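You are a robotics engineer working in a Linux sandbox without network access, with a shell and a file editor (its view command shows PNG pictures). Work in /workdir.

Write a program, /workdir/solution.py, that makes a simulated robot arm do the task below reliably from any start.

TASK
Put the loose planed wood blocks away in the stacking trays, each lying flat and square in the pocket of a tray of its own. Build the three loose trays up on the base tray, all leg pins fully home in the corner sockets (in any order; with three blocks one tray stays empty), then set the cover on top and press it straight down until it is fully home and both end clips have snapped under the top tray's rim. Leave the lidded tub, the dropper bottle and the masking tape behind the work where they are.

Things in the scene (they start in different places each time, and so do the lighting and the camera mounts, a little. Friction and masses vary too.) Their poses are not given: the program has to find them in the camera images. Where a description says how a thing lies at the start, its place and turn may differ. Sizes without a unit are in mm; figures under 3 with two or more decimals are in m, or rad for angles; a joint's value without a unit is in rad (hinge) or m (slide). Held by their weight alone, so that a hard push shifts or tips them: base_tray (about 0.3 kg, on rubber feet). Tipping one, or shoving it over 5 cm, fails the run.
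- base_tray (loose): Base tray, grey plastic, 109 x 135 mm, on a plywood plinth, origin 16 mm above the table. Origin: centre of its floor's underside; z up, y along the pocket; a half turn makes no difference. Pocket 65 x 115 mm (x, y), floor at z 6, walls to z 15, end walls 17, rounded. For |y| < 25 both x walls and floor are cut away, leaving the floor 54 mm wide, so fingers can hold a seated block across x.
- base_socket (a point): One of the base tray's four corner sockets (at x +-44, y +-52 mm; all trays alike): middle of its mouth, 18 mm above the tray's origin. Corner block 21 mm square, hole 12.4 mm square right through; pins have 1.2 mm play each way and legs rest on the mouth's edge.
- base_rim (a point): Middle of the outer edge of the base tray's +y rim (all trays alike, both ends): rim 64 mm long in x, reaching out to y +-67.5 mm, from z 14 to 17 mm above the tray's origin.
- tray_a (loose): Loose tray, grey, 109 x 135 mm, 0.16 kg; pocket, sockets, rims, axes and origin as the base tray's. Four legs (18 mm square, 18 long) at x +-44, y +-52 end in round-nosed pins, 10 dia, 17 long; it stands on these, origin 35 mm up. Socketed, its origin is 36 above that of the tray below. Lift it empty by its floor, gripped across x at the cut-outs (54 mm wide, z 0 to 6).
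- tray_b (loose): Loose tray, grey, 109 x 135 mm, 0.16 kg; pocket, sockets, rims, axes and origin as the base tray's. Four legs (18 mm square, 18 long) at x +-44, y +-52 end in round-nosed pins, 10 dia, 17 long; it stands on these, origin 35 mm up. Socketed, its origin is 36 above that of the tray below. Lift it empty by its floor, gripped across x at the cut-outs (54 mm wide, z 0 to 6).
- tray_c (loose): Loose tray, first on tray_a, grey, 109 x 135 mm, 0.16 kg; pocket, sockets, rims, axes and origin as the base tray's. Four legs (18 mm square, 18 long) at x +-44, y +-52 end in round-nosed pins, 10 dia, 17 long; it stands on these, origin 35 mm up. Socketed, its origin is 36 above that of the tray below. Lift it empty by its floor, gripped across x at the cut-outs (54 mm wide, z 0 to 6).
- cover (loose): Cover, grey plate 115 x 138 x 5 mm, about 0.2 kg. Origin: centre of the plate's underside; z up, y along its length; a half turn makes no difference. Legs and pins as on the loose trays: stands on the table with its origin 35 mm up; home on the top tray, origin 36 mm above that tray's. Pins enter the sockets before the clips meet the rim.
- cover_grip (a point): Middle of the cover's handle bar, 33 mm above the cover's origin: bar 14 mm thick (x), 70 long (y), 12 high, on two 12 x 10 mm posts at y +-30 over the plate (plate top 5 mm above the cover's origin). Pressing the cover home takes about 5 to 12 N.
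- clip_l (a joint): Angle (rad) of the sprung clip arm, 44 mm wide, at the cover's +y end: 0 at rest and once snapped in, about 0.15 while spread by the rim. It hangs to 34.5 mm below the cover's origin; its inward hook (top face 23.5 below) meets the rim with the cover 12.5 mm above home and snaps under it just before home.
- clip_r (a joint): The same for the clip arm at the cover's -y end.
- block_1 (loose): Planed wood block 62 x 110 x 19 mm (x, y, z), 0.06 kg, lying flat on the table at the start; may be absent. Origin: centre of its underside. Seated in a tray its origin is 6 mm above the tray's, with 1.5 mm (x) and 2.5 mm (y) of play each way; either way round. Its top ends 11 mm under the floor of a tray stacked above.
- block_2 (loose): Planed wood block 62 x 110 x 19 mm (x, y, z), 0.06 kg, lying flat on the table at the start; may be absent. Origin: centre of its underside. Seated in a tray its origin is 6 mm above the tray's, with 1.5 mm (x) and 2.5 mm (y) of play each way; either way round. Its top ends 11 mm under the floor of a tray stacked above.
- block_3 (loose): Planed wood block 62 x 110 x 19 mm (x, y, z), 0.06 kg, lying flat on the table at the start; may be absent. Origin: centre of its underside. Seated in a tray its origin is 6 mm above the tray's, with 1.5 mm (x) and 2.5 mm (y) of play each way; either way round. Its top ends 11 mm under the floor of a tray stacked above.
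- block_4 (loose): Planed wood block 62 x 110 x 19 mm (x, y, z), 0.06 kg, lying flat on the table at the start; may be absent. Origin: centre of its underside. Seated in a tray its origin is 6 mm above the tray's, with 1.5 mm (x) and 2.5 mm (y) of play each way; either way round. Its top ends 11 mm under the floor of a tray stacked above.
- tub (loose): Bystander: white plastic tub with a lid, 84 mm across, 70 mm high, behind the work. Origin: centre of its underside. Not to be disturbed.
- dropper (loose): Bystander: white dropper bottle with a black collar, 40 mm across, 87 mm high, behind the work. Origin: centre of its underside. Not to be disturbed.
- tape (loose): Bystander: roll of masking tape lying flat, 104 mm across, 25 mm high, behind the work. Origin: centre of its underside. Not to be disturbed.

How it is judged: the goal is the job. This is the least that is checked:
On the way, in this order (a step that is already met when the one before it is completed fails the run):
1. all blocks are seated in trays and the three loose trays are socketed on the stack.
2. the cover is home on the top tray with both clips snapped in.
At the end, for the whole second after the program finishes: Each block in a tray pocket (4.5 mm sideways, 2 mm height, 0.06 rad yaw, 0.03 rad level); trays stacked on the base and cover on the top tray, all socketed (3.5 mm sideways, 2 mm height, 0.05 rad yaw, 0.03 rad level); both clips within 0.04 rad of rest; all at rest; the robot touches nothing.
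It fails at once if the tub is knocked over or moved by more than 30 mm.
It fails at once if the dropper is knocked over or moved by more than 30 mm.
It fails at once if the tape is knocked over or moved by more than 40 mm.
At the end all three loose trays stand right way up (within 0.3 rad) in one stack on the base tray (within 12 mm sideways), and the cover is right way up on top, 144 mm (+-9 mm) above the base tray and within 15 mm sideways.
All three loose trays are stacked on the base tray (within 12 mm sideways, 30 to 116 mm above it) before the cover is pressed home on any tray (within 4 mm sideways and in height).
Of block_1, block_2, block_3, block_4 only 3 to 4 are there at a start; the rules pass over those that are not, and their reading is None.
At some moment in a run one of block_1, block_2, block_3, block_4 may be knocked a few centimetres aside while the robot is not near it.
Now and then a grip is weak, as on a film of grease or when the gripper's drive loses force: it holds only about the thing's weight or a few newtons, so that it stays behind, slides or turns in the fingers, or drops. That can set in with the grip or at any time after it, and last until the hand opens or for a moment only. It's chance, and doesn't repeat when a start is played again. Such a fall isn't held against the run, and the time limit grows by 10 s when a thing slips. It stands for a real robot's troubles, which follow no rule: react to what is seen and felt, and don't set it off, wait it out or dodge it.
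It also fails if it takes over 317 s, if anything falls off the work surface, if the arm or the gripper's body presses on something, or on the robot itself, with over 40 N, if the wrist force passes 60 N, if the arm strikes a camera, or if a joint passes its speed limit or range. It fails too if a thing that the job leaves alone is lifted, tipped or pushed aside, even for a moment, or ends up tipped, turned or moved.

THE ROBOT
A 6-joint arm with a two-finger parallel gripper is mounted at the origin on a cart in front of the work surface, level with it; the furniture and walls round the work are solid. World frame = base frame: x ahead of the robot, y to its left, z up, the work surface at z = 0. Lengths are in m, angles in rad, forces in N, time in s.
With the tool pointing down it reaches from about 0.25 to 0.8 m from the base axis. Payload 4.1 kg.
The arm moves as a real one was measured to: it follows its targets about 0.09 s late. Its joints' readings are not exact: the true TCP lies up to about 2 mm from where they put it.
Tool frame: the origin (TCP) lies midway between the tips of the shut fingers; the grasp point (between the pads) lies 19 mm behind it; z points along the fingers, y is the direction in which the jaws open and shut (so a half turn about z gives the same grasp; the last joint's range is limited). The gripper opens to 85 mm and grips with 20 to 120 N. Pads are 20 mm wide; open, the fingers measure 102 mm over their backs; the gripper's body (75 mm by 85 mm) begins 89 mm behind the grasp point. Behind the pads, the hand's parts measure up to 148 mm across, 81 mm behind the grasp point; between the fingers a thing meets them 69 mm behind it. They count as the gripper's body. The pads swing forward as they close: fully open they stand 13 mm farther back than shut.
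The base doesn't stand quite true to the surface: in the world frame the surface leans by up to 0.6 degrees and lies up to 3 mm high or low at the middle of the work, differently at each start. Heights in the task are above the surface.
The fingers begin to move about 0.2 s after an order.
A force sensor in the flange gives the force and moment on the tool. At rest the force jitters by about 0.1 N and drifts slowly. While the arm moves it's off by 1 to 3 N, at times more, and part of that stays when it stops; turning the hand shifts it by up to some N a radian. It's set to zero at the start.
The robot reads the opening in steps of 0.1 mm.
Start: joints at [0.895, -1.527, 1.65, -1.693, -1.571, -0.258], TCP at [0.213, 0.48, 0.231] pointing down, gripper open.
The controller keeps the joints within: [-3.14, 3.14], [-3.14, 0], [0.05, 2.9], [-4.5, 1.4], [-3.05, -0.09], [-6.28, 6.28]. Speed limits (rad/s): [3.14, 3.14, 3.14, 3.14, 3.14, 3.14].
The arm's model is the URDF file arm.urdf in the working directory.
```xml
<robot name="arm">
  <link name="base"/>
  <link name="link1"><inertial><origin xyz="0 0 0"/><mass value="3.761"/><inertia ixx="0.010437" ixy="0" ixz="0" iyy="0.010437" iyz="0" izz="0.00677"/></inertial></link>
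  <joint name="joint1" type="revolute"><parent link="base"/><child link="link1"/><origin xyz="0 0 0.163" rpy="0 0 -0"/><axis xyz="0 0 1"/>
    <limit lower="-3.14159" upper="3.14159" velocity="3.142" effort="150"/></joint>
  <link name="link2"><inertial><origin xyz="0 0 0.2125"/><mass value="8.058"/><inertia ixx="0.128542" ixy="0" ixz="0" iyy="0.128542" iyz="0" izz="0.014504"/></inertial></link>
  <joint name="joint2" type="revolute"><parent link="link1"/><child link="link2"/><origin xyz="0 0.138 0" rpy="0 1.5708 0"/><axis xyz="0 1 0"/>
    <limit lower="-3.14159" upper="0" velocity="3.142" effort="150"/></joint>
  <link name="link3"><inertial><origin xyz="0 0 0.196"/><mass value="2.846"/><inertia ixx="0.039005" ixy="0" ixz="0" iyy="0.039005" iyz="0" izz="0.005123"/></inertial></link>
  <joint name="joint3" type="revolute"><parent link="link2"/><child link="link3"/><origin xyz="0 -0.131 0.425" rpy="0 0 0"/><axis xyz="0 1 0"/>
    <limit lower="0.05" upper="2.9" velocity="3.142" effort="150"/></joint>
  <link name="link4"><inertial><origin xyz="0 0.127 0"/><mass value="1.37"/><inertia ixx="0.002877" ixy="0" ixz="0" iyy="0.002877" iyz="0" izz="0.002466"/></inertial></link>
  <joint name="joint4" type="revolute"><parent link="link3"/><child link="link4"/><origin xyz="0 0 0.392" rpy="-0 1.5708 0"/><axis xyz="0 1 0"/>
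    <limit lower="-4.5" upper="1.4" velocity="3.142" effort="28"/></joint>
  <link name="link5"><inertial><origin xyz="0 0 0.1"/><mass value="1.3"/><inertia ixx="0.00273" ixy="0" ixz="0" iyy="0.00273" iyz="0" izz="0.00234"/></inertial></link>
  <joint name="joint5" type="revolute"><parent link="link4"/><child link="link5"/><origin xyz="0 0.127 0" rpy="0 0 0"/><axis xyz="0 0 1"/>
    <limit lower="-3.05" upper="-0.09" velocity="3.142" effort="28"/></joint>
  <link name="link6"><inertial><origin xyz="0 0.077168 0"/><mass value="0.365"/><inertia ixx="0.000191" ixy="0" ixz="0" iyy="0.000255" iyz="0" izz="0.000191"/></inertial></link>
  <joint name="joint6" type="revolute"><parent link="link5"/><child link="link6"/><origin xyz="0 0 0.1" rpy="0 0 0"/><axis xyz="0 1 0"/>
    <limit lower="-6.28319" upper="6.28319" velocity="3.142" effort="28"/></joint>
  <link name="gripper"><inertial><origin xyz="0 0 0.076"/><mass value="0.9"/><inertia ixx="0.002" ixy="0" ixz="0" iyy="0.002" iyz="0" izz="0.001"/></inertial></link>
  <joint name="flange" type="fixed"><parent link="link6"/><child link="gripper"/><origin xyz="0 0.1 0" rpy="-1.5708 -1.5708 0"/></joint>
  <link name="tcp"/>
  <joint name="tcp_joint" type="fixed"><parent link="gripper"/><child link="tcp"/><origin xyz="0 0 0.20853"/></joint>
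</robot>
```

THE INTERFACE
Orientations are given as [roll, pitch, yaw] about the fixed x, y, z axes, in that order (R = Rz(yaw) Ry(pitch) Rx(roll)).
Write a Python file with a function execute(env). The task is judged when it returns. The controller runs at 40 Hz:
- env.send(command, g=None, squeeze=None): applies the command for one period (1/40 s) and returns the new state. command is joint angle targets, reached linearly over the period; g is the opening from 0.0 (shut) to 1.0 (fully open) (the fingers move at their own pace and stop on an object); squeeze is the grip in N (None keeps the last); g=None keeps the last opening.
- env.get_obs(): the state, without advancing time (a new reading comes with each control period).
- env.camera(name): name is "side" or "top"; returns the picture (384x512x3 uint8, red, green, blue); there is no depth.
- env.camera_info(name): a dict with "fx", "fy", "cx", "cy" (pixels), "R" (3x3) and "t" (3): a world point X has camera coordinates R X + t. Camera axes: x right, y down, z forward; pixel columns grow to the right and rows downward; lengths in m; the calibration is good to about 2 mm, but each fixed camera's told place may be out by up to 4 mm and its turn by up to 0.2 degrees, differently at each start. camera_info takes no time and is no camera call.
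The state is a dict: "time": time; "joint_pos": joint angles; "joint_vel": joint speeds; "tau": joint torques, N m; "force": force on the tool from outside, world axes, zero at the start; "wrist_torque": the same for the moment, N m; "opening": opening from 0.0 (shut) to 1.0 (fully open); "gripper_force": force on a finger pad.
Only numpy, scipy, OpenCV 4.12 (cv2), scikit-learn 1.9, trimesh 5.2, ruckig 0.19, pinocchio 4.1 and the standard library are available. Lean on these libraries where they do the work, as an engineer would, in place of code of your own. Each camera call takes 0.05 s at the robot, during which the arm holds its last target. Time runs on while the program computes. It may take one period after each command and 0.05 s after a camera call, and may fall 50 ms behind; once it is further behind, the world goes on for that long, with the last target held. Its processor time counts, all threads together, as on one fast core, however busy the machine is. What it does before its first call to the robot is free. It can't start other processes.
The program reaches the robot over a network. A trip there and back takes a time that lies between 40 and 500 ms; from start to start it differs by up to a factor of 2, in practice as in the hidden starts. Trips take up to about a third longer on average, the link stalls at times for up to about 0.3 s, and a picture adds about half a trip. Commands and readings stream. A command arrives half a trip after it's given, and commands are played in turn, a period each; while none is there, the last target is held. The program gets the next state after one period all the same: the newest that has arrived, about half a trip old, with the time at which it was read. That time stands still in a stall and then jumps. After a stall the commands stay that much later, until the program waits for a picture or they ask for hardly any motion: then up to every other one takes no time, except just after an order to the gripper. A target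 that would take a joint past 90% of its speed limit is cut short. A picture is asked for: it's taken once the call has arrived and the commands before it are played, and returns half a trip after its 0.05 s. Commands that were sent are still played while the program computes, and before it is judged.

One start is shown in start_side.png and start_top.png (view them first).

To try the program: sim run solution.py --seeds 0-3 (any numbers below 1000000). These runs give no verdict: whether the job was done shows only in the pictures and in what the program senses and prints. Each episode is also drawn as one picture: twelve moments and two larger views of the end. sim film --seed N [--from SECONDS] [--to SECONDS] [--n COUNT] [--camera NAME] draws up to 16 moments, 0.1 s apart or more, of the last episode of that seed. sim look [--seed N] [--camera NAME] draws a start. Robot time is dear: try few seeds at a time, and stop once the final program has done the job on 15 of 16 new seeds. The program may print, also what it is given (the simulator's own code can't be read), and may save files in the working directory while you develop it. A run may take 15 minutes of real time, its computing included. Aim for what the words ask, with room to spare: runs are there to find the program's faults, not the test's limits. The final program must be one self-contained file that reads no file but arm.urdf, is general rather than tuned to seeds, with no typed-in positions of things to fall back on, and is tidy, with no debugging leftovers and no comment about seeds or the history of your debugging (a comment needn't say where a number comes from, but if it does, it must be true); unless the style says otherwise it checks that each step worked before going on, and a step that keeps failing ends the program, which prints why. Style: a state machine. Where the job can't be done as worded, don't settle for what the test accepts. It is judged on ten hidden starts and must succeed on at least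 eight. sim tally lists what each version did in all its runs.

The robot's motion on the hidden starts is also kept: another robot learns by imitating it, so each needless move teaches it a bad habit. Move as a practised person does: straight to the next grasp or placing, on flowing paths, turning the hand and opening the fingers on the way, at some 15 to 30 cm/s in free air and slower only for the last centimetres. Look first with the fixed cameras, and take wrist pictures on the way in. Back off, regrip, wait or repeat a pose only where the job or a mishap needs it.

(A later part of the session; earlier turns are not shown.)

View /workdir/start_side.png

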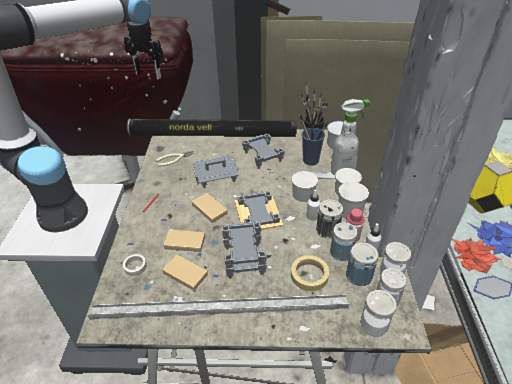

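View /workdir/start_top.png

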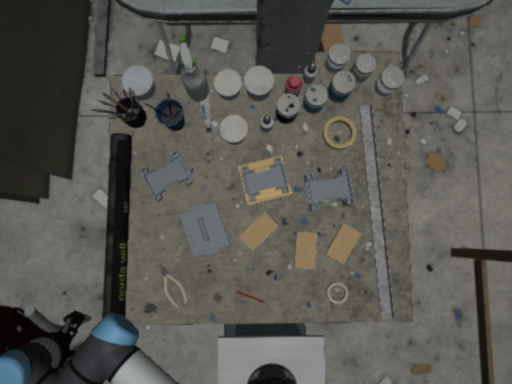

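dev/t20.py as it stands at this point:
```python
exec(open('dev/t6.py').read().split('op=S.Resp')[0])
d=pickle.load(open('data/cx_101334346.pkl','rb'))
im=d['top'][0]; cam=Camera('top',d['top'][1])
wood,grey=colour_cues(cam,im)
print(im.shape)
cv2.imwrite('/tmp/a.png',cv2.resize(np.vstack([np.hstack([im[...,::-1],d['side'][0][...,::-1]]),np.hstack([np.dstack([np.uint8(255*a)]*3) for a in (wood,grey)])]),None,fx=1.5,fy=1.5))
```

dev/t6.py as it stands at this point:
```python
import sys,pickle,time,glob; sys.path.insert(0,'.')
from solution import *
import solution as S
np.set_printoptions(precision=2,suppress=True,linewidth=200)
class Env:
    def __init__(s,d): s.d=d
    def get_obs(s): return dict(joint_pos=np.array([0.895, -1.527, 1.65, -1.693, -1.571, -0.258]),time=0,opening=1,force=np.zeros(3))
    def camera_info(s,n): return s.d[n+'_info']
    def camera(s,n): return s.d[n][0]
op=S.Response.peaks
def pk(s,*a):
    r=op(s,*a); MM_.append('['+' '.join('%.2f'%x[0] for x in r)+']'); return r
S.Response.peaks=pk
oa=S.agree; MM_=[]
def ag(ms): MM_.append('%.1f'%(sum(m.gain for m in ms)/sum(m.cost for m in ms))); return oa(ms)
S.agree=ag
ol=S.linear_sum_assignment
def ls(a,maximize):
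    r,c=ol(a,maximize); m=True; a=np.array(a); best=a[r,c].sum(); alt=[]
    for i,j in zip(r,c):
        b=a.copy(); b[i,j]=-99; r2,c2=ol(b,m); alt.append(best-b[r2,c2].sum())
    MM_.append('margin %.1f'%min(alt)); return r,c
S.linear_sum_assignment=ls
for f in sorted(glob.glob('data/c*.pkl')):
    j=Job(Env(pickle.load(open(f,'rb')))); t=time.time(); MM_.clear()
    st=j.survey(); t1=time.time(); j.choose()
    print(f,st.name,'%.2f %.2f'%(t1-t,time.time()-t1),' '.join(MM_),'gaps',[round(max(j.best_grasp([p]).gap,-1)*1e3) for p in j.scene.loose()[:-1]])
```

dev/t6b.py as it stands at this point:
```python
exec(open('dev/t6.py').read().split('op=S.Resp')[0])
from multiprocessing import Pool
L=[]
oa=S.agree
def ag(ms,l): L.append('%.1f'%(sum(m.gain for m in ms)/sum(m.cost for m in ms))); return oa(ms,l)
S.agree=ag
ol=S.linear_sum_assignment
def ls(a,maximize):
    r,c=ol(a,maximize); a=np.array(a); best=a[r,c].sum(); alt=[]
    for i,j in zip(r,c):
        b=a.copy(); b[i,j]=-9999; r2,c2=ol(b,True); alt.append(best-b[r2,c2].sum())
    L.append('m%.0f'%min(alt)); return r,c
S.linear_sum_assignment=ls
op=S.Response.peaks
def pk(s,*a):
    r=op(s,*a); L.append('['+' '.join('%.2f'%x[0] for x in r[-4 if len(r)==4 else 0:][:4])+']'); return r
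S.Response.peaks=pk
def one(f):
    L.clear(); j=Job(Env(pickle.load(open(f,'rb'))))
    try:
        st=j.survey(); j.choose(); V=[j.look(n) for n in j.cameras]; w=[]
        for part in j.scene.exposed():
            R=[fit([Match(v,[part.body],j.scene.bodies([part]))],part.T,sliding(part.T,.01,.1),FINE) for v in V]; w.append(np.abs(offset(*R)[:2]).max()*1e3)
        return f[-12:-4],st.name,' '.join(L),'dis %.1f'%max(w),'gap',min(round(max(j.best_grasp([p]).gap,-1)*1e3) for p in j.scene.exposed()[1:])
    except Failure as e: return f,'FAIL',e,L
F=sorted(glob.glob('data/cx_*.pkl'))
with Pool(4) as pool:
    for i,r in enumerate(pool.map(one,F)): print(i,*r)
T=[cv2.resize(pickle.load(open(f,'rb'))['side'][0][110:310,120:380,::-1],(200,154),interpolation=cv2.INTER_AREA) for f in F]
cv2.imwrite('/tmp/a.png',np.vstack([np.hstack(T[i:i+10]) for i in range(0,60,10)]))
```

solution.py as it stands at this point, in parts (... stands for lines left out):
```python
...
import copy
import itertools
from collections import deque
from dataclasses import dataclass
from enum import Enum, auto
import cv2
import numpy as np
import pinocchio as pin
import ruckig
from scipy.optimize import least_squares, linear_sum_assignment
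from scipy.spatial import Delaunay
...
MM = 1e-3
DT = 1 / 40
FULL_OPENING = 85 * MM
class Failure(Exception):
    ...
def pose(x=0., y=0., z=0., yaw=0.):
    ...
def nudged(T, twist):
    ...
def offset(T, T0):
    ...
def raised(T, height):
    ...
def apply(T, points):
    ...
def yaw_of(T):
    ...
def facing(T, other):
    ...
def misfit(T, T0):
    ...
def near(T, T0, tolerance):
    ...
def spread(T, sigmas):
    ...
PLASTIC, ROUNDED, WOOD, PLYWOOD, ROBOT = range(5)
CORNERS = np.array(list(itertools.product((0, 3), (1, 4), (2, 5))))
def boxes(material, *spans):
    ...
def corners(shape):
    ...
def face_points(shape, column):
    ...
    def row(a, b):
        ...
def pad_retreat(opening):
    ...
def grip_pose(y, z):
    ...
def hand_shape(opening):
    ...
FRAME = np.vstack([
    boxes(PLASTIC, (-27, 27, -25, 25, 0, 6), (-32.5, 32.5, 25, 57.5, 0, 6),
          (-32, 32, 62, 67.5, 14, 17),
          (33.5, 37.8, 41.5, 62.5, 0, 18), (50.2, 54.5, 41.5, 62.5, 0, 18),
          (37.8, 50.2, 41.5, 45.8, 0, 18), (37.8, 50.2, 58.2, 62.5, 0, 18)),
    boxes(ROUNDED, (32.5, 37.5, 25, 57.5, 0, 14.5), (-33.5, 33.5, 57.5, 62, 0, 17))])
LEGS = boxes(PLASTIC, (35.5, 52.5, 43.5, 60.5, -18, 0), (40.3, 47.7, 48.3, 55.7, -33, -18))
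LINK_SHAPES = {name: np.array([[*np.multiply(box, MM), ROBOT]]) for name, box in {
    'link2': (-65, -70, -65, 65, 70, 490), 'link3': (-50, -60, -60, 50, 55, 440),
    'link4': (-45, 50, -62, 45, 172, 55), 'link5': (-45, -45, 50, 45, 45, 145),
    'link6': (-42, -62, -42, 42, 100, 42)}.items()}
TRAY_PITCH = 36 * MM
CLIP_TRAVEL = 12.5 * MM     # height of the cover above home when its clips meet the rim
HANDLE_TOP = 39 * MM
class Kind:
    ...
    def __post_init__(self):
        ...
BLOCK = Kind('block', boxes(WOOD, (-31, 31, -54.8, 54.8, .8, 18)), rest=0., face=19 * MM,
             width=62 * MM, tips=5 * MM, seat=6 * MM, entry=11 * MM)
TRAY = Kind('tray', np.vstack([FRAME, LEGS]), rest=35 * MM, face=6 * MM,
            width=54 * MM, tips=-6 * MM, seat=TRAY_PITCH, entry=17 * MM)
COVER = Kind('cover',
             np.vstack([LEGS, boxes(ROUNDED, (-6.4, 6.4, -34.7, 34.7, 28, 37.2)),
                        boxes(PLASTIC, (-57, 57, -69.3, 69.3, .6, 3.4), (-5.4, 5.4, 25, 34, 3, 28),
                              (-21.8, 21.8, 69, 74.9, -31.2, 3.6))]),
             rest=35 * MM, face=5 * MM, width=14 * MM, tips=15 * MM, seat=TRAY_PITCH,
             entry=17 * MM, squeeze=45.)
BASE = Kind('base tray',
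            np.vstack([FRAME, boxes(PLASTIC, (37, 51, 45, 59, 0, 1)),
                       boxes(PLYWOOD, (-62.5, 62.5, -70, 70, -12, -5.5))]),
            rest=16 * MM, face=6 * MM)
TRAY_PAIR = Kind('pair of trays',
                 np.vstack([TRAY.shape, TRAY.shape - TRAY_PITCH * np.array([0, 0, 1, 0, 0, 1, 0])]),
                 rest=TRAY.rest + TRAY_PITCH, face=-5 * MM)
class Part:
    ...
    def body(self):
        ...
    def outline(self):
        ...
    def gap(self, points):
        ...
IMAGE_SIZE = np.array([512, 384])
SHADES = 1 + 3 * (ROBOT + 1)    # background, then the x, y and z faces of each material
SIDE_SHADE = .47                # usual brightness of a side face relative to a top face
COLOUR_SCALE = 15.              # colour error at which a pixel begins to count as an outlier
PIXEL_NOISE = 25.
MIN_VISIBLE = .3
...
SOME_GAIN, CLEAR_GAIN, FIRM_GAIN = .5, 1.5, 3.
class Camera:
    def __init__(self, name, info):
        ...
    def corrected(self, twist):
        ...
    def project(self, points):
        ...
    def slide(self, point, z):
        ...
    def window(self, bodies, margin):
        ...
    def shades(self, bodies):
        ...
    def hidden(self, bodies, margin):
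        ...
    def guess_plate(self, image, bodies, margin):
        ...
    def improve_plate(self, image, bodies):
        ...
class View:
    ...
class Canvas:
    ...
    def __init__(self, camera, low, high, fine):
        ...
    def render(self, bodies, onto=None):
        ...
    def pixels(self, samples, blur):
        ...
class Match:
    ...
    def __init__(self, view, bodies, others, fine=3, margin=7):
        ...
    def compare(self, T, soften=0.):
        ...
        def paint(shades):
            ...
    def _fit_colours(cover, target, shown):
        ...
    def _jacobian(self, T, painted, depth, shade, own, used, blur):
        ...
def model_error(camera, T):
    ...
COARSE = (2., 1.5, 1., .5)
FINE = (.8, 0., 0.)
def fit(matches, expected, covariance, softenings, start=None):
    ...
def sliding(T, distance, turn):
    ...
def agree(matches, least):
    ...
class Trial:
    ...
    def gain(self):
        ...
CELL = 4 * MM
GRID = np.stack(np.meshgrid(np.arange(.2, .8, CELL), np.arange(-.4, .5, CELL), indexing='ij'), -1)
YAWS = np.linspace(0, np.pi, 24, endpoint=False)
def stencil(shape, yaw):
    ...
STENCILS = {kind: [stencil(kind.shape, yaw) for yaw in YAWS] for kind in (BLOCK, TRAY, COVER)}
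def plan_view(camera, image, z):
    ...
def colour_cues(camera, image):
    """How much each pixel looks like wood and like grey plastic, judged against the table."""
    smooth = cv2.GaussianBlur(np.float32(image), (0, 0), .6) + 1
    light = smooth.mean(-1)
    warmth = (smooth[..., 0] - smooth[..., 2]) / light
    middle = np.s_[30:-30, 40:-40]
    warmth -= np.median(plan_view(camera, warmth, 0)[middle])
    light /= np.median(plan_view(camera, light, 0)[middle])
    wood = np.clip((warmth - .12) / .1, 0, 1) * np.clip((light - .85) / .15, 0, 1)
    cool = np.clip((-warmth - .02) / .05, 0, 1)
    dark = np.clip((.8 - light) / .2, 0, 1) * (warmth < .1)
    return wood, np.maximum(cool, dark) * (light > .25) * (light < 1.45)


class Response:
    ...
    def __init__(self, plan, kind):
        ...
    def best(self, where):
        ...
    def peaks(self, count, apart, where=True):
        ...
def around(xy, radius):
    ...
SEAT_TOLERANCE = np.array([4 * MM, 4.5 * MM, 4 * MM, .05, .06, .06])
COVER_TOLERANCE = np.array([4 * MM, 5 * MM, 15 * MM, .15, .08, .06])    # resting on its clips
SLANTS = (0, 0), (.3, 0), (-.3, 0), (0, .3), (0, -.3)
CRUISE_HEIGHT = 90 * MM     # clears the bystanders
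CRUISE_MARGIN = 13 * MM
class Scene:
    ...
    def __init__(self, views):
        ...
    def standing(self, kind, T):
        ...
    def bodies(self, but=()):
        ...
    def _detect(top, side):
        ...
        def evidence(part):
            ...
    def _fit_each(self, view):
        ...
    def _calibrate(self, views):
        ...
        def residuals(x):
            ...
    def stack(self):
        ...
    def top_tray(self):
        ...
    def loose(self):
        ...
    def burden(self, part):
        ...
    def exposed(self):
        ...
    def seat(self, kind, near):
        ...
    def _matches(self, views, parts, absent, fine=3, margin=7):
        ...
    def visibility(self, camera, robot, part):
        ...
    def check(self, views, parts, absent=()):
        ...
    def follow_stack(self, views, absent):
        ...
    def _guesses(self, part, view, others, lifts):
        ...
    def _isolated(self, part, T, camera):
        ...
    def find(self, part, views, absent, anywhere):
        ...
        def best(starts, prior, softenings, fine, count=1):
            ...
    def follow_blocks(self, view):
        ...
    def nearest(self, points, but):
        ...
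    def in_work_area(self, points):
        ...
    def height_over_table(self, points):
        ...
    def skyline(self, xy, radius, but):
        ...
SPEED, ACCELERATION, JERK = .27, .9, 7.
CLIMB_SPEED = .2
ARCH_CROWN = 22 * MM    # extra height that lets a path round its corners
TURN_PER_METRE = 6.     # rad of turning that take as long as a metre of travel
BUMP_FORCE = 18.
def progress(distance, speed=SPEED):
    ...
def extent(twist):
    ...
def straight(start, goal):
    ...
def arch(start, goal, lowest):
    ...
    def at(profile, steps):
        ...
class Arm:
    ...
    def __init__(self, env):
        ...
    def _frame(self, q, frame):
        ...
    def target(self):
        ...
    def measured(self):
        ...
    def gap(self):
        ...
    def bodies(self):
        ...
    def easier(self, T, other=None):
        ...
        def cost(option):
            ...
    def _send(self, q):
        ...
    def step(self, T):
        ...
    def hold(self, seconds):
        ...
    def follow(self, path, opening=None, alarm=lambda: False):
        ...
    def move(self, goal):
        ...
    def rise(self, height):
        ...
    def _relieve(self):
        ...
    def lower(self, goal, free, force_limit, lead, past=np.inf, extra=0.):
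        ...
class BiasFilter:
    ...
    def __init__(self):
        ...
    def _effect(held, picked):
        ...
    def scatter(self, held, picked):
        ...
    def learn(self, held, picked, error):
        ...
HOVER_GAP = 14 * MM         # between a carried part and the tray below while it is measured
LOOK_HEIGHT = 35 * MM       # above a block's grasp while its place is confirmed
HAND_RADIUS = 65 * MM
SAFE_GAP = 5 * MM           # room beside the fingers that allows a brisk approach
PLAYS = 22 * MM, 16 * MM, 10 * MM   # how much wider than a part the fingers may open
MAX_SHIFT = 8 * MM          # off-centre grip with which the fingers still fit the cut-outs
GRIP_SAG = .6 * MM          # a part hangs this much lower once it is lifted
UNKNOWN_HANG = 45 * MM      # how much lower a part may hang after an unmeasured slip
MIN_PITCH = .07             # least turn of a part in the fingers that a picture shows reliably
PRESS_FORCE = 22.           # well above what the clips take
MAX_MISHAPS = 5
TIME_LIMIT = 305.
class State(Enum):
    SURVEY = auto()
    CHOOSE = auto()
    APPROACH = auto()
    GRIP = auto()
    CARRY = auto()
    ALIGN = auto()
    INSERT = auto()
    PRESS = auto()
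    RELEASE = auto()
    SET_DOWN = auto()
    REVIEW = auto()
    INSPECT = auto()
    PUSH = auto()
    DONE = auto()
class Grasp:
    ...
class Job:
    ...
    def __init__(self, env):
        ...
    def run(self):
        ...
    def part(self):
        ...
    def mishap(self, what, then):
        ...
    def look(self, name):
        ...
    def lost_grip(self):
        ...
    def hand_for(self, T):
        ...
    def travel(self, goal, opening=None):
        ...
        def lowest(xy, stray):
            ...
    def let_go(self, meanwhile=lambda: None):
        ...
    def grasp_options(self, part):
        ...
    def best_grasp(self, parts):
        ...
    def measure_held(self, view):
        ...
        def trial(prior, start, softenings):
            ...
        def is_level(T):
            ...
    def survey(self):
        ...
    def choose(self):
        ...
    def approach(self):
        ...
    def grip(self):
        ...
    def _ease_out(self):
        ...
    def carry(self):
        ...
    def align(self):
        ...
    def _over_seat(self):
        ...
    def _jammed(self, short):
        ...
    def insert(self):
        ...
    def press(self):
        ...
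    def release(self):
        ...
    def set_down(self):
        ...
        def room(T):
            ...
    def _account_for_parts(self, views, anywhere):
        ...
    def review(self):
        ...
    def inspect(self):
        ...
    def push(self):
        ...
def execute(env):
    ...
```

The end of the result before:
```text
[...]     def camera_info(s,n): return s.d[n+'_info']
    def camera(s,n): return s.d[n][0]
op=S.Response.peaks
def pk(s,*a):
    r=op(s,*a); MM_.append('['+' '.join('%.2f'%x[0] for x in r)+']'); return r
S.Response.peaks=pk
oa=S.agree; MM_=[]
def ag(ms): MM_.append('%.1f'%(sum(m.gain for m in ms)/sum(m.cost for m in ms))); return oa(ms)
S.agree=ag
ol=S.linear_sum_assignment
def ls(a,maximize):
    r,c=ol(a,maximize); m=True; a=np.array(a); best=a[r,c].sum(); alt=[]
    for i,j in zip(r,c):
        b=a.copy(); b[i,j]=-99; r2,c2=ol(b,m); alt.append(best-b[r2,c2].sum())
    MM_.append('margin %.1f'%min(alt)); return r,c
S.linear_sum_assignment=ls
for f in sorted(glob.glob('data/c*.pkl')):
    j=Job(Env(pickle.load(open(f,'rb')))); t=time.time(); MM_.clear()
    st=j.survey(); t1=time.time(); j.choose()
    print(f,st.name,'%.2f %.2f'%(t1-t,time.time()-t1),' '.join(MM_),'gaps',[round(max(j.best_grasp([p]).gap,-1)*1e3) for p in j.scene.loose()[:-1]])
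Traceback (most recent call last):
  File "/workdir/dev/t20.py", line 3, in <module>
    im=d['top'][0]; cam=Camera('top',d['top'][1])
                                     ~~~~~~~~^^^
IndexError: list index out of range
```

```bash
cd /workdir && sed -i "s/d\['top'\]\[1\]/d['top_info']/" dev/t20.py && OMP_NUM_THREADS=1 python dev/t20.py
```

View /tmp/a.png

```text
(384, 512, 3)
```

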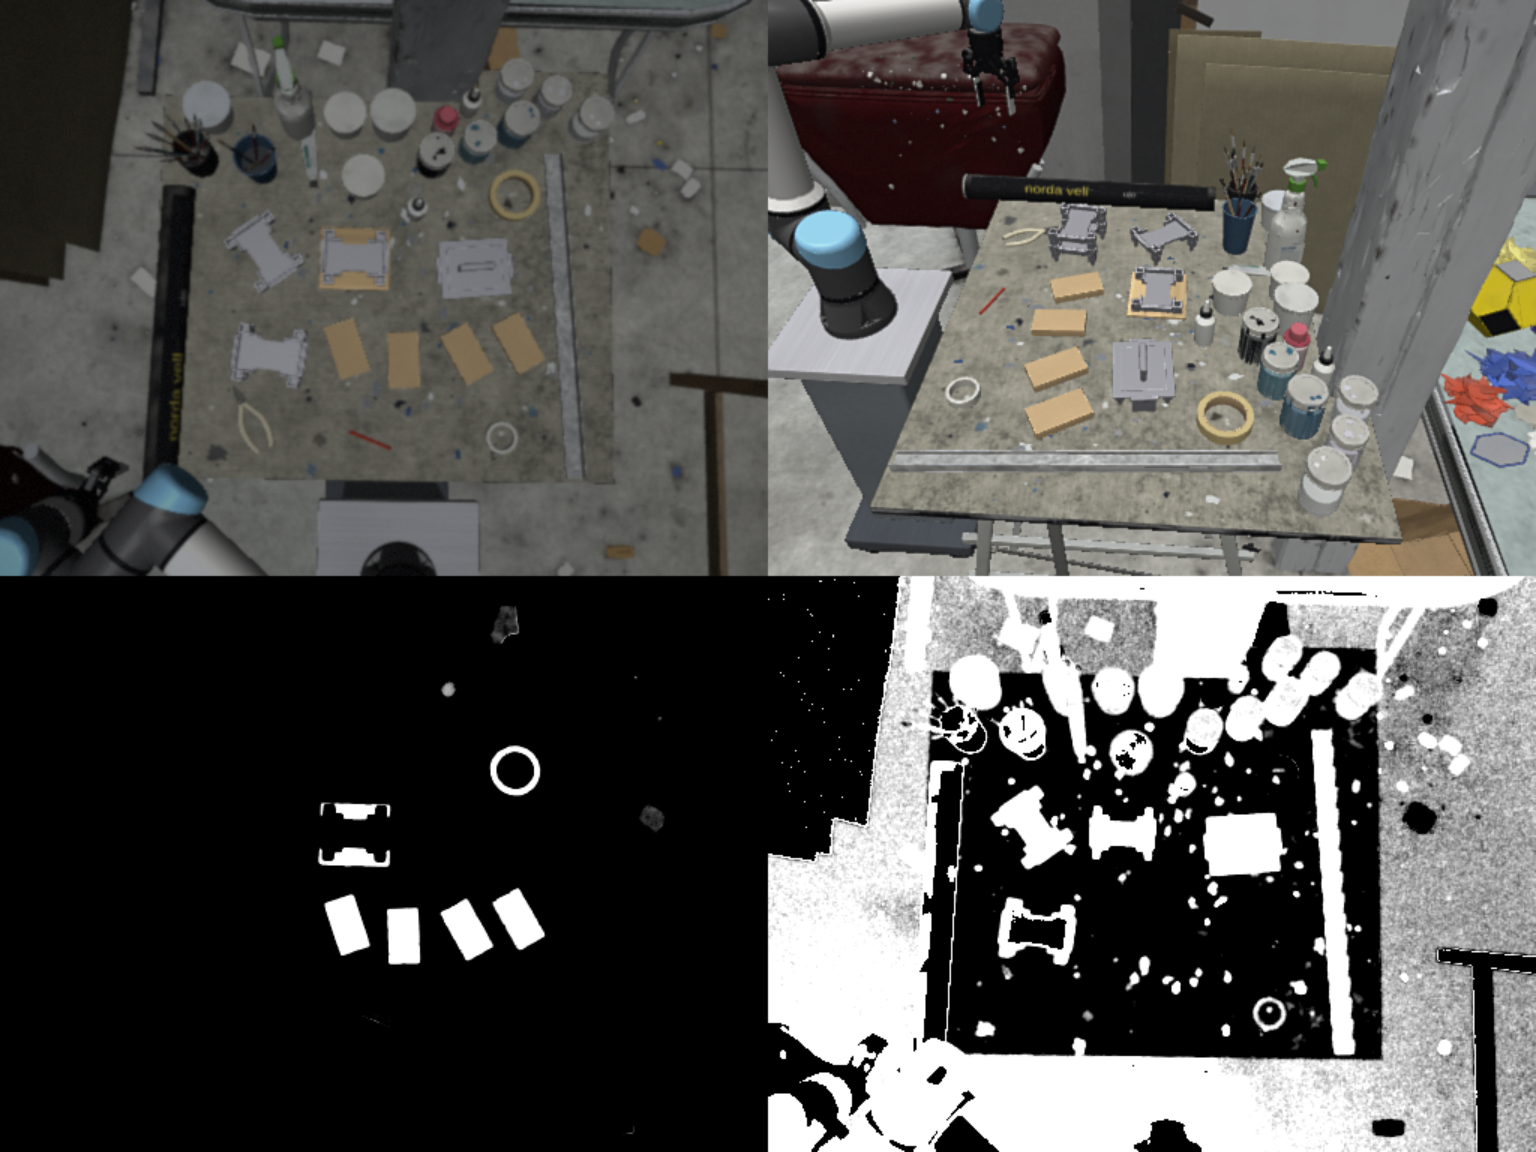

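```bash
cd /workdir && sed -i 's/(light > .25) \* (light < 1.45)/(light > .25) * (light < 1.9)/' solution.py && cat > dev/t21.py <<'E'
exec(open('dev/t6.py').read().split('op=S.Resp')[0])
from multiprocessing import Pool
def one(f):
    d=pickle.load(open(f,'rb')); j=Job(Env(d))
    try: j.survey()
    except Failure: return [0,0,0]
    cam=j.cameras['top']; im=cv2.GaussianBlur(np.float32(d['top'][0]),(0,0),.6).mean(-1)+1
    im/=np.median(plan_view(cam,im,0)[30:-30,40:-40]); r=[]
    for p in j.scene.exposed():
        if p.kind is not BLOCK:
            u=cam.project(apply(p.T,np.array([.018,0,.006]))).round().astype(int); r.append(im[u[1],u[0]])
    return [min(r),max(r),r[0]]
with Pool(4) as pool: R=np.array(pool.map(one,sorted(glob.glob('data/c*.pkl'))))
print(np.sort(R[:,0])); print(np.sort(R[:,1])); print(np.sort(R[:,0]/R[:,2])); print(np.sort(R[:,1]/R[:,2]))
E
OMP_NUM_THREADS=1 python dev/t21.py; sed -i "s#data/cx_\*.pkl'))#data/c*.pkl'))#" dev/t6b.py; OMP_NUM_THREADS=1 python dev/t6b.py
```

```text
[0.84 0.86 0.87 0.87 0.87 0.88 0.88 0.9  0.91 0.91 0.92 0.92 0.93 0.93 0.93 0.94 0.95 0.95 0.96 0.96 0.97 0.97 0.98 0.98 0.98 0.98 0.98 0.99 0.99 1.   1.   1.   1.   1.   1.01 1.02 1.02 1.03 1.04
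 1.04 1.05 1.05 1.07 1.07 1.07 1.07 1.08 1.1  1.11 1.11 1.11 1.11 1.12 1.12 1.13 1.13 1.14 1.14 1.14 1.15 1.15 1.15 1.15 1.15 1.16 1.16 1.17 1.17 1.19 1.19 1.2  1.21 1.22 1.22 1.24 1.26 1.27 1.31
 1.34 1.34]
[0.85 0.87 0.88 0.88 0.91 0.93 0.93 0.95 0.95 0.97 0.97 0.97 0.97 0.99 1.   1.   1.   1.   1.   1.   1.01 1.01 1.02 1.02 1.03 1.04 1.04 1.05 1.05 1.05 1.05 1.05 1.06 1.07 1.09 1.09 1.1  1.11 1.13
 1.13 1.13 1.13 1.14 1.14 1.15 1.16 1.16 1.16 1.16 1.16 1.17 1.17 1.17 1.18 1.18 1.19 1.2  1.2  1.21 1.21 1.23 1.23 1.24 1.24 1.24 1.25 1.25 1.25 1.26 1.27 1.28 1.3  1.31 1.32 1.36 1.36 1.38 1.4
 1.42 1.47]
[0.9  0.91 0.91 0.92 0.92 0.92 0.92 0.92 0.93 0.93 0.93 0.93 0.93 0.93 0.94 0.94 0.94 0.94 0.94 0.94 0.95 0.95 0.95 0.95 0.95 0.95 0.95 0.95 0.95 0.95 0.95 0.95 0.95 0.95 0.95 0.95 0.95 0.96 0.96
 0.96 0.96 0.96 0.96 0.96 0.96 0.96 0.96 0.96 0.96 0.96 0.96 0.97 0.97 0.97 0.97 0.97 0.97 0.97 0.97 0.97 0.97 0.97 0.97 0.98 0.98 0.98 0.98 0.98 0.98 0.99 0.99 0.99 0.99 0.99 0.99 0.99 0.99 0.99
 1.   1.  ]
[1.   1.   1.   1.   1.   1.   1.   1.   1.   1.   1.   1.   1.   1.   1.   1.   1.   1.   1.   1.   1.   1.   1.   1.   1.   1.   1.   1.   1.   1.   1.   1.   1.   1.   1.   1.   1.   1.   1.
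 1.   1.   1.   1.01 1.01 1.01 1.01 1.01 1.01 1.01 1.01 1.01 1.01 1.01 1.01 1.01 1.01 1.02 1.02 1.02 1.02 1.03 1.03 1.03 1.03 1.03 1.03 1.03 1.03 1.03 1.03 1.03 1.05 1.05 1.07 1.07 1.07 1.07 1.08
 1.09 1.09]
0 data/c0 CHOOSE [1.00 0.97 0.96 0.95] [0.87] [0.82 0.81 0.49 0.47] m2006 8.4 16.9 12.4 24.0 22.0 10.9 6.9 5.0 dis 0.6 gap 13
1 data/c1 CHOOSE [0.96 0.96 0.95 0.94] [0.82] [0.90 0.77 0.49 0.48] m1970 9.4 18.9 25.2 18.6 13.0 11.8 14.3 8.3 dis 1.3 gap 15
2 data/c10 CHOOSE [0.95 0.95 0.95 0.93] [0.90] [0.82 0.79 0.49 0.48] m1325 8.6 19.4 14.4 18.9 18.4 6.0 5.2 4.7 dis 0.6 gap 9
3 data/c11 CHOOSE [0.97 0.96 0.92 0.44] [0.93] [0.95 0.70 0.50 0.47] m2075 10.8 14.2 12.6 23.6 20.4 17.1 7.2 dis 0.5 gap 21
4 data/c12 CHOOSE [0.99 0.94 0.94 0.93] [0.80] [0.85 0.75 0.48 0.47] m1883 7.9 17.2 32.7 23.1 13.3 8.1 9.6 5.7 dis 0.5 gap 21
5 data/c13 CHOOSE [0.97 0.95 0.94 0.44] [0.85] [0.76 0.75 0.49 0.48] m2050 9.4 16.1 26.1 20.5 8.0 5.4 8.1 dis 1.4 gap 21
6 data/c14 CHOOSE [0.96 0.95 0.94 0.93] [0.90] [0.83 0.70 0.50 0.47] m1848 6.9 13.5 21.1 14.8 16.3 6.0 7.1 5.5 dis 1.0 gap 15
7 data/c15 CHOOSE [0.96 0.95 0.93 0.42] [0.81] [0.91 0.68 0.45 0.44] m1930 8.2 16.5 25.1 16.3 9.7 8.0 6.0 dis 0.7 gap 21
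8 data/c16 CHOOSE [0.98 0.96 0.93 0.43] [0.86] [0.79 0.76 0.49 0.48] m2563 5.7 14.4 12.5 17.0 7.1 3.6 5.6 dis 1.6 gap 5
9 data/c17 CHOOSE [0.98 0.97 0.95 0.94] [0.91] [0.93 0.77 0.39 0.36] m1447 6.3 16.6 18.7 29.9 18.3 6.8 7.6 4.3 dis 1.5 gap 14
10 data/c18 CHOOSE [0.98 0.97 0.95 0.94] [0.91] [0.96 0.65 0.48 0.47] m2388 7.8 14.4 18.2 28.6 16.6 7.0 7.1 3.9 dis 1.2 gap 6
11 data/c19 CHOOSE [0.96 0.95 0.94 0.93] [0.86] [0.94 0.84 0.48 0.47] m1759 6.7 14.8 29.2 14.4 19.7 8.3 9.0 3.9 dis 0.9 gap 16
12 data/c2 CHOOSE [0.97 0.95 0.94 0.47] [0.91] [0.87 0.82 0.49 0.49] m2846 6.9 18.4 23.5 23.2 4.5 5.2 5.2 dis 1.1 gap 15
13 data/c3 CHOOSE [0.99 0.96 0.95 0.43] [0.91] [0.88 0.72 0.48 0.46] m2069 5.0 16.9 15.5 19.8 6.8 7.3 3.4 dis 0.7 gap 21
14 data/c4 CHOOSE [0.99 0.98 0.95 0.92] [0.87] [0.84 0.78 0.57 0.50] m2454 6.2 16.6 15.3 24.2 18.1 7.2 5.6 5.9 dis 0.9 gap 3
15 data/c5 CHOOSE [0.95 0.95 0.93 0.44] [0.92] [0.95 0.70 0.44 0.44] m2727 6.9 17.6 18.6 16.2 10.1 7.2 3.9 dis 1.3 gap 8
16 data/c6 CHOOSE [0.95 0.94 0.94 0.39] [0.87] [0.82 0.62 0.51 0.48] m1400 6.9 23.1 20.5 18.5 10.9 9.2 5.3 dis 0.9 gap 2
17 data/c7 CHOOSE [0.96 0.95 0.95 0.94] [0.85] [0.85 0.75 0.48 0.47] m2609 8.6 19.7 20.4 18.4 22.1 6.8 7.7 3.6 dis 0.4 gap 16
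18 data/c8 CHOOSE [0.96 0.96 0.94 0.94] [0.95] [0.92 0.76 0.22 0.22] m2533 4.6 15.8 21.9 24.2 16.8 10.9 4.2 7.1 dis 0.3 gap 11
19 data/c9 CHOOSE [0.96 0.94 0.94 0.44] [0.85] [0.90 0.78 0.45 0.44] m1799 7.4 25.2 19.0 14.8 8.4 13.5 3.6 dis 0.6 gap 21
20 01334346 CHOOSE [0.98 0.96 0.94 0.93] [0.85] [0.85 0.81 0.45 0.44] m2166 4.8 22.5 19.2 17.3 26.1 9.9 12.8 3.4 dis 0.7 gap 7
21 05691735 CHOOSE [0.98 0.97 0.95 0.46] [0.94] [0.88 0.86 0.50 0.49] m2333 6.5 24.6 20.0 20.3 12.4 8.7 7.0 dis 1.0 gap 18
22 06725087 CHOOSE [0.97 0.95 0.94 0.44] [0.86] [0.91 0.75 0.48 0.48] m1584 4.9 18.5 24.5 20.9 5.3 7.4 6.8 dis 0.7 gap 6
23 09568910 CHOOSE [0.95 0.94 0.93 0.41] [0.87] [0.83 0.76 0.49 0.48] m2373 7.1 18.6 24.9 21.5 9.0 7.7 7.1 dis 1.5 gap 18
24 11536778 CHOOSE [0.95 0.95 0.94 0.94] [0.91] [0.84 0.66 0.47 0.46] m2559 5.5 22.1 16.6 25.9 26.1 9.9 9.4 5.1 dis 0.9 gap 14
25 15915098 CHOOSE [0.99 0.96 0.95 0.45] [0.94] [0.88 0.81 0.48 0.48] m1974 8.6 16.2 18.2 19.3 13.7 11.2 7.0 dis 0.2 gap 18
26 16829268 CHOOSE [0.99 0.96 0.95 0.94] [0.84] [0.86 0.82 0.48 0.47] m1984 5.5 20.1 14.1 17.1 19.8 8.2 9.7 3.8 dis 0.6 gap 10
27 19208019 CHOOSE [0.95 0.94 0.93 0.45] [0.93] [0.83 0.69 0.48 0.46] m1821 10.0 14.3 17.8 12.0 12.9 8.5 8.9 dis 0.5 gap 20
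28 21142358 CHOOSE [0.96 0.95 0.95 0.43] [0.74] [0.86 0.79 0.49 0.47] m1681 10.1 14.5 32.4 20.3 8.7 12.4 2.9 dis 0.5 gap 21
29 25045088 CHOOSE [1.00 0.95 0.94 0.42] [0.86] [0.89 0.62 0.47 0.47] m2393 7.6 15.2 22.5 25.3 9.1 9.0 5.2 dis 0.7 gap 7
30 25800889 CHOOSE [0.95 0.95 0.95 0.94] [0.79] [0.85 0.76 0.46 0.44] m2205 6.7 19.3 16.1 32.7 16.9 8.5 13.1 3.6 dis 0.5 gap 15
31 29595883 CHOOSE [0.94 0.94 0.94 0.44] [0.85] [0.82 0.78 0.50 0.48] m3004 8.9 17.6 16.3 16.8 8.7 5.4 4.4 dis 1.1 gap 21
32 30332853 CHOOSE [0.98 0.95 0.94 0.44] [0.88] [0.87 0.81 0.50 0.48] m1385 4.8 17.3 17.4 15.6 5.3 8.7 2.8 dis 1.1 gap 21
33 34563588 CHOOSE [0.96 0.93 0.93 0.46] [0.93] [0.86 0.71 0.48 0.47] m694 5.4 8.1 11.2 11.8 4.0 5.1 2.8 dis 0.8 gap 21
34 35794727 CHOOSE [0.99 0.96 0.94 0.93] [0.86] [0.86 0.66 0.48 0.46] m3321 7.4 16.8 20.7 22.3 17.6 10.5 8.9 5.2 dis 0.6 gap 21
35 39866862 CHOOSE [0.95 0.94 0.93 0.93] [0.91] [0.84 0.82 0.45 0.44] m2337 7.4 24.3 20.1 15.0 17.7 4.6 4.4 4.7 dis 0.7 gap 9
36 40297237 CHOOSE [0.94 0.93 0.93 0.93] [0.91] [0.82 0.72 0.49 0.48] m2256 5.7 17.5 26.7 22.4 12.3 8.9 4.8 4.5 dis 0.7 gap 5
37 44128527 CHOOSE [0.99 0.95 0.94 0.94] [0.90] [0.87 0.72 0.49 0.48] m2247 6.6 22.7 16.5 14.2 24.6 12.1 17.6 7.8 dis 0.9 gap 13
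38 46344061 CHOOSE [0.98 0.96 0.94 0.43] [0.93] [0.91 0.64 0.48 0.47] m2552 7.1 16.4 21.8 16.5 8.0 6.8 4.4 dis 2.2 gap 5
39 50210066 CHOOSE [0.97 0.96 0.93 0.93] [0.90] [0.82 0.78 0.47 0.43] m1594 7.9 13.2 14.1 16.0 20.1 5.4 5.7 5.7 dis 0.6 gap 11
40 50328264 CHOOSE [0.97 0.97 0.96 0.45] [0.88] [0.90 0.61 0.49 0.49] m1094 11.2 17.6 18.2 20.6 7.1 13.4 7.1 dis 1.2 gap 21
41 54777636 CHOOSE [0.96 0.96 0.94 0.47] [0.92] [0.81 0.80 0.48 0.47] m1710 8.7 12.9 16.1 19.8 4.8 7.1 6.1 dis 1.8 gap 9
42 56897370 CHOOSE [0.95 0.95 0.93 0.43] [0.87] [0.86 0.62 0.50 0.49] m1523 6.8 20.0 23.2 15.8 7.7 10.2 3.3 dis 1.4 gap 21
43 60671356 CHOOSE [0.97 0.96 0.95 0.92] [0.89] [0.87 0.77 0.47 0.45] m2357 8.2 18.3 19.1 22.1 16.4 7.1 6.9 4.4 dis 1.5 gap 21
44 61299230 CHOOSE [0.96 0.95 0.95 0.45] [0.90] [0.84 0.77 0.50 0.48] m771 7.3 11.4 16.8 13.9 5.4 6.1 4.2 dis 1.2 gap 13
45 65060811 CHOOSE [0.98 0.95 0.95 0.94] [0.87] [0.90 0.82 0.47 0.47] m1010 7.3 8.2 11.4 9.8 9.1 12.5 15.3 3.9 dis 1.8 gap 9
46 67188043 CHOOSE [0.95 0.94 0.94 0.94] [0.94] [0.89 0.69 0.48 0.47] m1573 5.8 18.3 14.1 11.3 19.3 5.8 7.5 5.3 dis 0.5 gap 11
47 69877102 CHOOSE [0.96 0.95 0.95 0.42] [0.82] [0.81 0.70 0.45 0.42] m2096 9.8 29.0 17.7 21.2 12.5 11.4 4.5 dis 0.6 gap 17
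48 70960765 CHOOSE [0.94 0.93 0.93 0.44] [0.82] [0.91 0.84 0.49 0.45] m1770 4.5 22.7 18.2 23.3 9.2 13.9 6.7 dis 0.6 gap 4
49 25611324 CHOOSE [0.96 0.95 0.93 0.92] [0.89] [0.83 0.70 0.46 0.43] m1004 6.1 7.1 8.3 5.7 7.4 11.5 7.3 2.6 dis 1.1 gap 16
50 25659031 CHOOSE [0.95 0.94 0.93 0.43] [0.90] [0.87 0.71 0.48 0.47] m2183 8.2 18.3 18.1 13.9 6.1 8.8 2.9 dis 0.7 gap 7
51 30423785 CHOOSE [0.99 0.99 0.97 0.94] [0.87] [0.89 0.80 0.49 0.48] m1989 5.4 22.0 20.1 23.4 29.1 6.3 10.1 6.5 dis 0.6 gap 7
52 30489607 CHOOSE [0.98 0.95 0.93 0.92] [0.91] [0.93 0.68 0.52 0.50] m2356 8.0 11.4 12.2 17.4 13.2 9.2 10.8 4.8 dis 0.7 gap 21
53 35881708 CHOOSE [0.99 0.96 0.96 0.42] [0.86] [0.76 0.70 0.43 0.42] m3207 8.2 20.3 14.0 17.2 11.6 7.7 4.6 dis 0.6 gap 21
54 36417044 CHOOSE [0.97 0.94 0.94 0.94] [0.94] [0.92 0.68 0.50 0.47] m1101 5.2 20.1 30.7 23.8 19.1 5.2 5.7 4.3 dis 0.8 gap 9
55 40276850 CHOOSE [0.94 0.94 0.94 0.41] [0.86] [0.87 0.66 0.55 0.49] m1806 6.5 25.1 16.8 21.6 6.6 8.9 4.7 dis 0.6 gap 16
56 40755588 CHOOSE [0.98 0.93 0.92 0.44] [0.86] [0.84 0.75 0.47 0.46] m2103 4.9 15.6 14.4 12.9 6.3 4.0 5.4 dis 0.5 gap 21
57 46248771 CHOOSE [0.99 0.98 0.96 0.93] [0.84] [0.80 0.68 0.49 0.47] m2733 7.0 13.7 17.1 17.3 23.7 8.6 10.2 4.3 dis 0.4 gap 6
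58 46960311 CHOOSE [0.98 0.95 0.94 0.93] [0.93] [0.98 0.79 0.49 0.47] m1597 6.2 18.1 16.8 17.5 25.6 6.8 6.1 3.5 dis 0.7 gap 10
59 50941315 CHOOSE [0.96 0.95 0.94 0.45] [0.85] [0.71 0.67 0.49 0.47] m617 3.9 11.0 10.8 14.5 5.7 4.8 4.1 dis 0.6 gap 5
60 51583126 CHOOSE [0.98 0.94 0.94 0.44] [0.93] [0.90 0.78 0.44 0.44] m2776 5.9 20.5 18.7 18.5 7.2 9.7 5.7 dis 0.7 gap 16
61 56543007 CHOOSE [0.97 0.96 0.95 0.93] [0.88] [0.81 0.71 0.46 0.44] m2560 8.9 16.1 23.7 19.5 17.5 7.7 7.3 3.6 dis 0.3 gap 11
62 56925934 CHOOSE [0.97 0.97 0.97 0.95] [0.83] [0.88 0.67 0.51 0.49] m1783 7.7 22.1 18.0 20.1 18.7 8.2 9.2 6.4 dis 1.0 gap 11
63 61149284 CHOOSE [0.95 0.95 0.95 0.45] [0.81] [0.93 0.83 0.58 0.47] m1766 8.3 17.8 23.0 18.8 6.8 10.5 6.4 dis 0.7 gap 14
64 61499771 CHOOSE [0.95 0.94 0.94 0.93] [0.85] [0.90 0.82 0.49 0.46] m1899 6.8 15.7 23.3 19.2 16.9 3.0 8.8 4.9 dis 0.6 gap 17
65 66397524 CHOOSE [0.95 0.95 0.92 0.42] [0.91] [0.90 0.68 0.49 0.47] m2668 6.7 18.9 18.0 25.9 8.5 7.8 5.7 dis 0.4 gap 5
66 66494798 CHOOSE [0.96 0.95 0.93 0.42] [0.87] [0.92 0.72 0.51 0.48] m2222 6.8 21.9 26.8 22.9 7.4 9.4 6.8 dis 0.7 gap 13
67 70632369 CHOOSE [0.95 0.95 0.93 0.42] [0.88] [0.85 0.67 0.52 0.49] m3339 4.7 16.2 18.7 19.9 8.9 5.0 4.4 dis 0.9 gap 21
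68 71170072 CHOOSE [0.98 0.97 0.95 0.43] [0.89] [0.84 0.68 0.48 0.47] m1869 8.0 21.6 25.7 17.6 11.0 6.6 5.8 dis 0.6 gap 6
69 76075403 CHOOSE [0.97 0.95 0.94 0.47] [0.89] [0.92 0.72 0.50 0.48] m2249 8.5 17.2 18.7 32.4 9.0 8.3 6.9 dis 0.5 gap 21
70 77145384 CHOOSE [0.95 0.94 0.93 0.42] [0.86] [0.91 0.76 0.48 0.48] m2179 6.2 23.8 21.7 13.7 6.8 6.9 6.0 dis 0.8 gap 21
71 80961485 CHOOSE [0.95 0.94 0.93 0.43] [0.80] [0.82 0.71 0.48 0.47] m1730 7.2 20.3 20.2 15.0 8.2 12.1 5.4 dis 0.6 gap 21
72 81311055 CHOOSE [0.99 0.96 0.95 0.45] [0.91] [0.88 0.79 0.45 0.43] m1953 5.3 15.6 18.0 19.6 6.1 7.4 3.5 dis 0.6 gap 21
73 85524506 CHOOSE [0.95 0.95 0.95 0.45] [0.92] [0.87 0.75 0.48 0.47] m1591 5.2 17.4 23.7 21.5 7.4 9.7 4.0 dis 0.7 gap 5
74 87231459 CHOOSE [0.96 0.94 0.94 0.47] [0.89] [0.89 0.79 0.49 0.48] m1555 7.5 14.6 10.8 13.8 12.9 9.1 7.7 dis 0.5 gap 15
75 89687728 CHOOSE [0.94 0.93 0.93 0.45] [0.79] [0.95 0.79 0.47 0.46] m1722 5.7 27.3 23.2 17.3 5.7 6.7 4.2 dis 1.2 gap 21
76 91807259 CHOOSE [0.96 0.96 0.95 0.94] [0.84] [0.84 0.81 0.50 0.47] m2330 9.4 20.5 20.5 22.6 21.9 8.5 7.6 4.4 dis 0.5 gap 21
77 96345001 CHOOSE [0.95 0.95 0.94 0.94] [0.83] [0.87 0.83 0.56 0.43] m2151 6.9 19.6 23.9 17.6 14.7 4.4 7.7 4.8 dis 0.4 gap 21
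78 96797840 CHOOSE [0.97 0.96 0.95 0.93] [0.88] [0.89 0.71 0.49 0.47] m2264 6.3 18.5 18.1 19.7 25.1 5.4 9.0 7.9 dis 0.7 gap 14
79 99813171 CHOOSE [0.95 0.94 0.94 0.94] [0.91] [0.91 0.71 0.50 0.47] m2766 8.8 17.7 21.7 14.2 13.4 7.0 9.1 4.0 dis 0.7 gap 17
```

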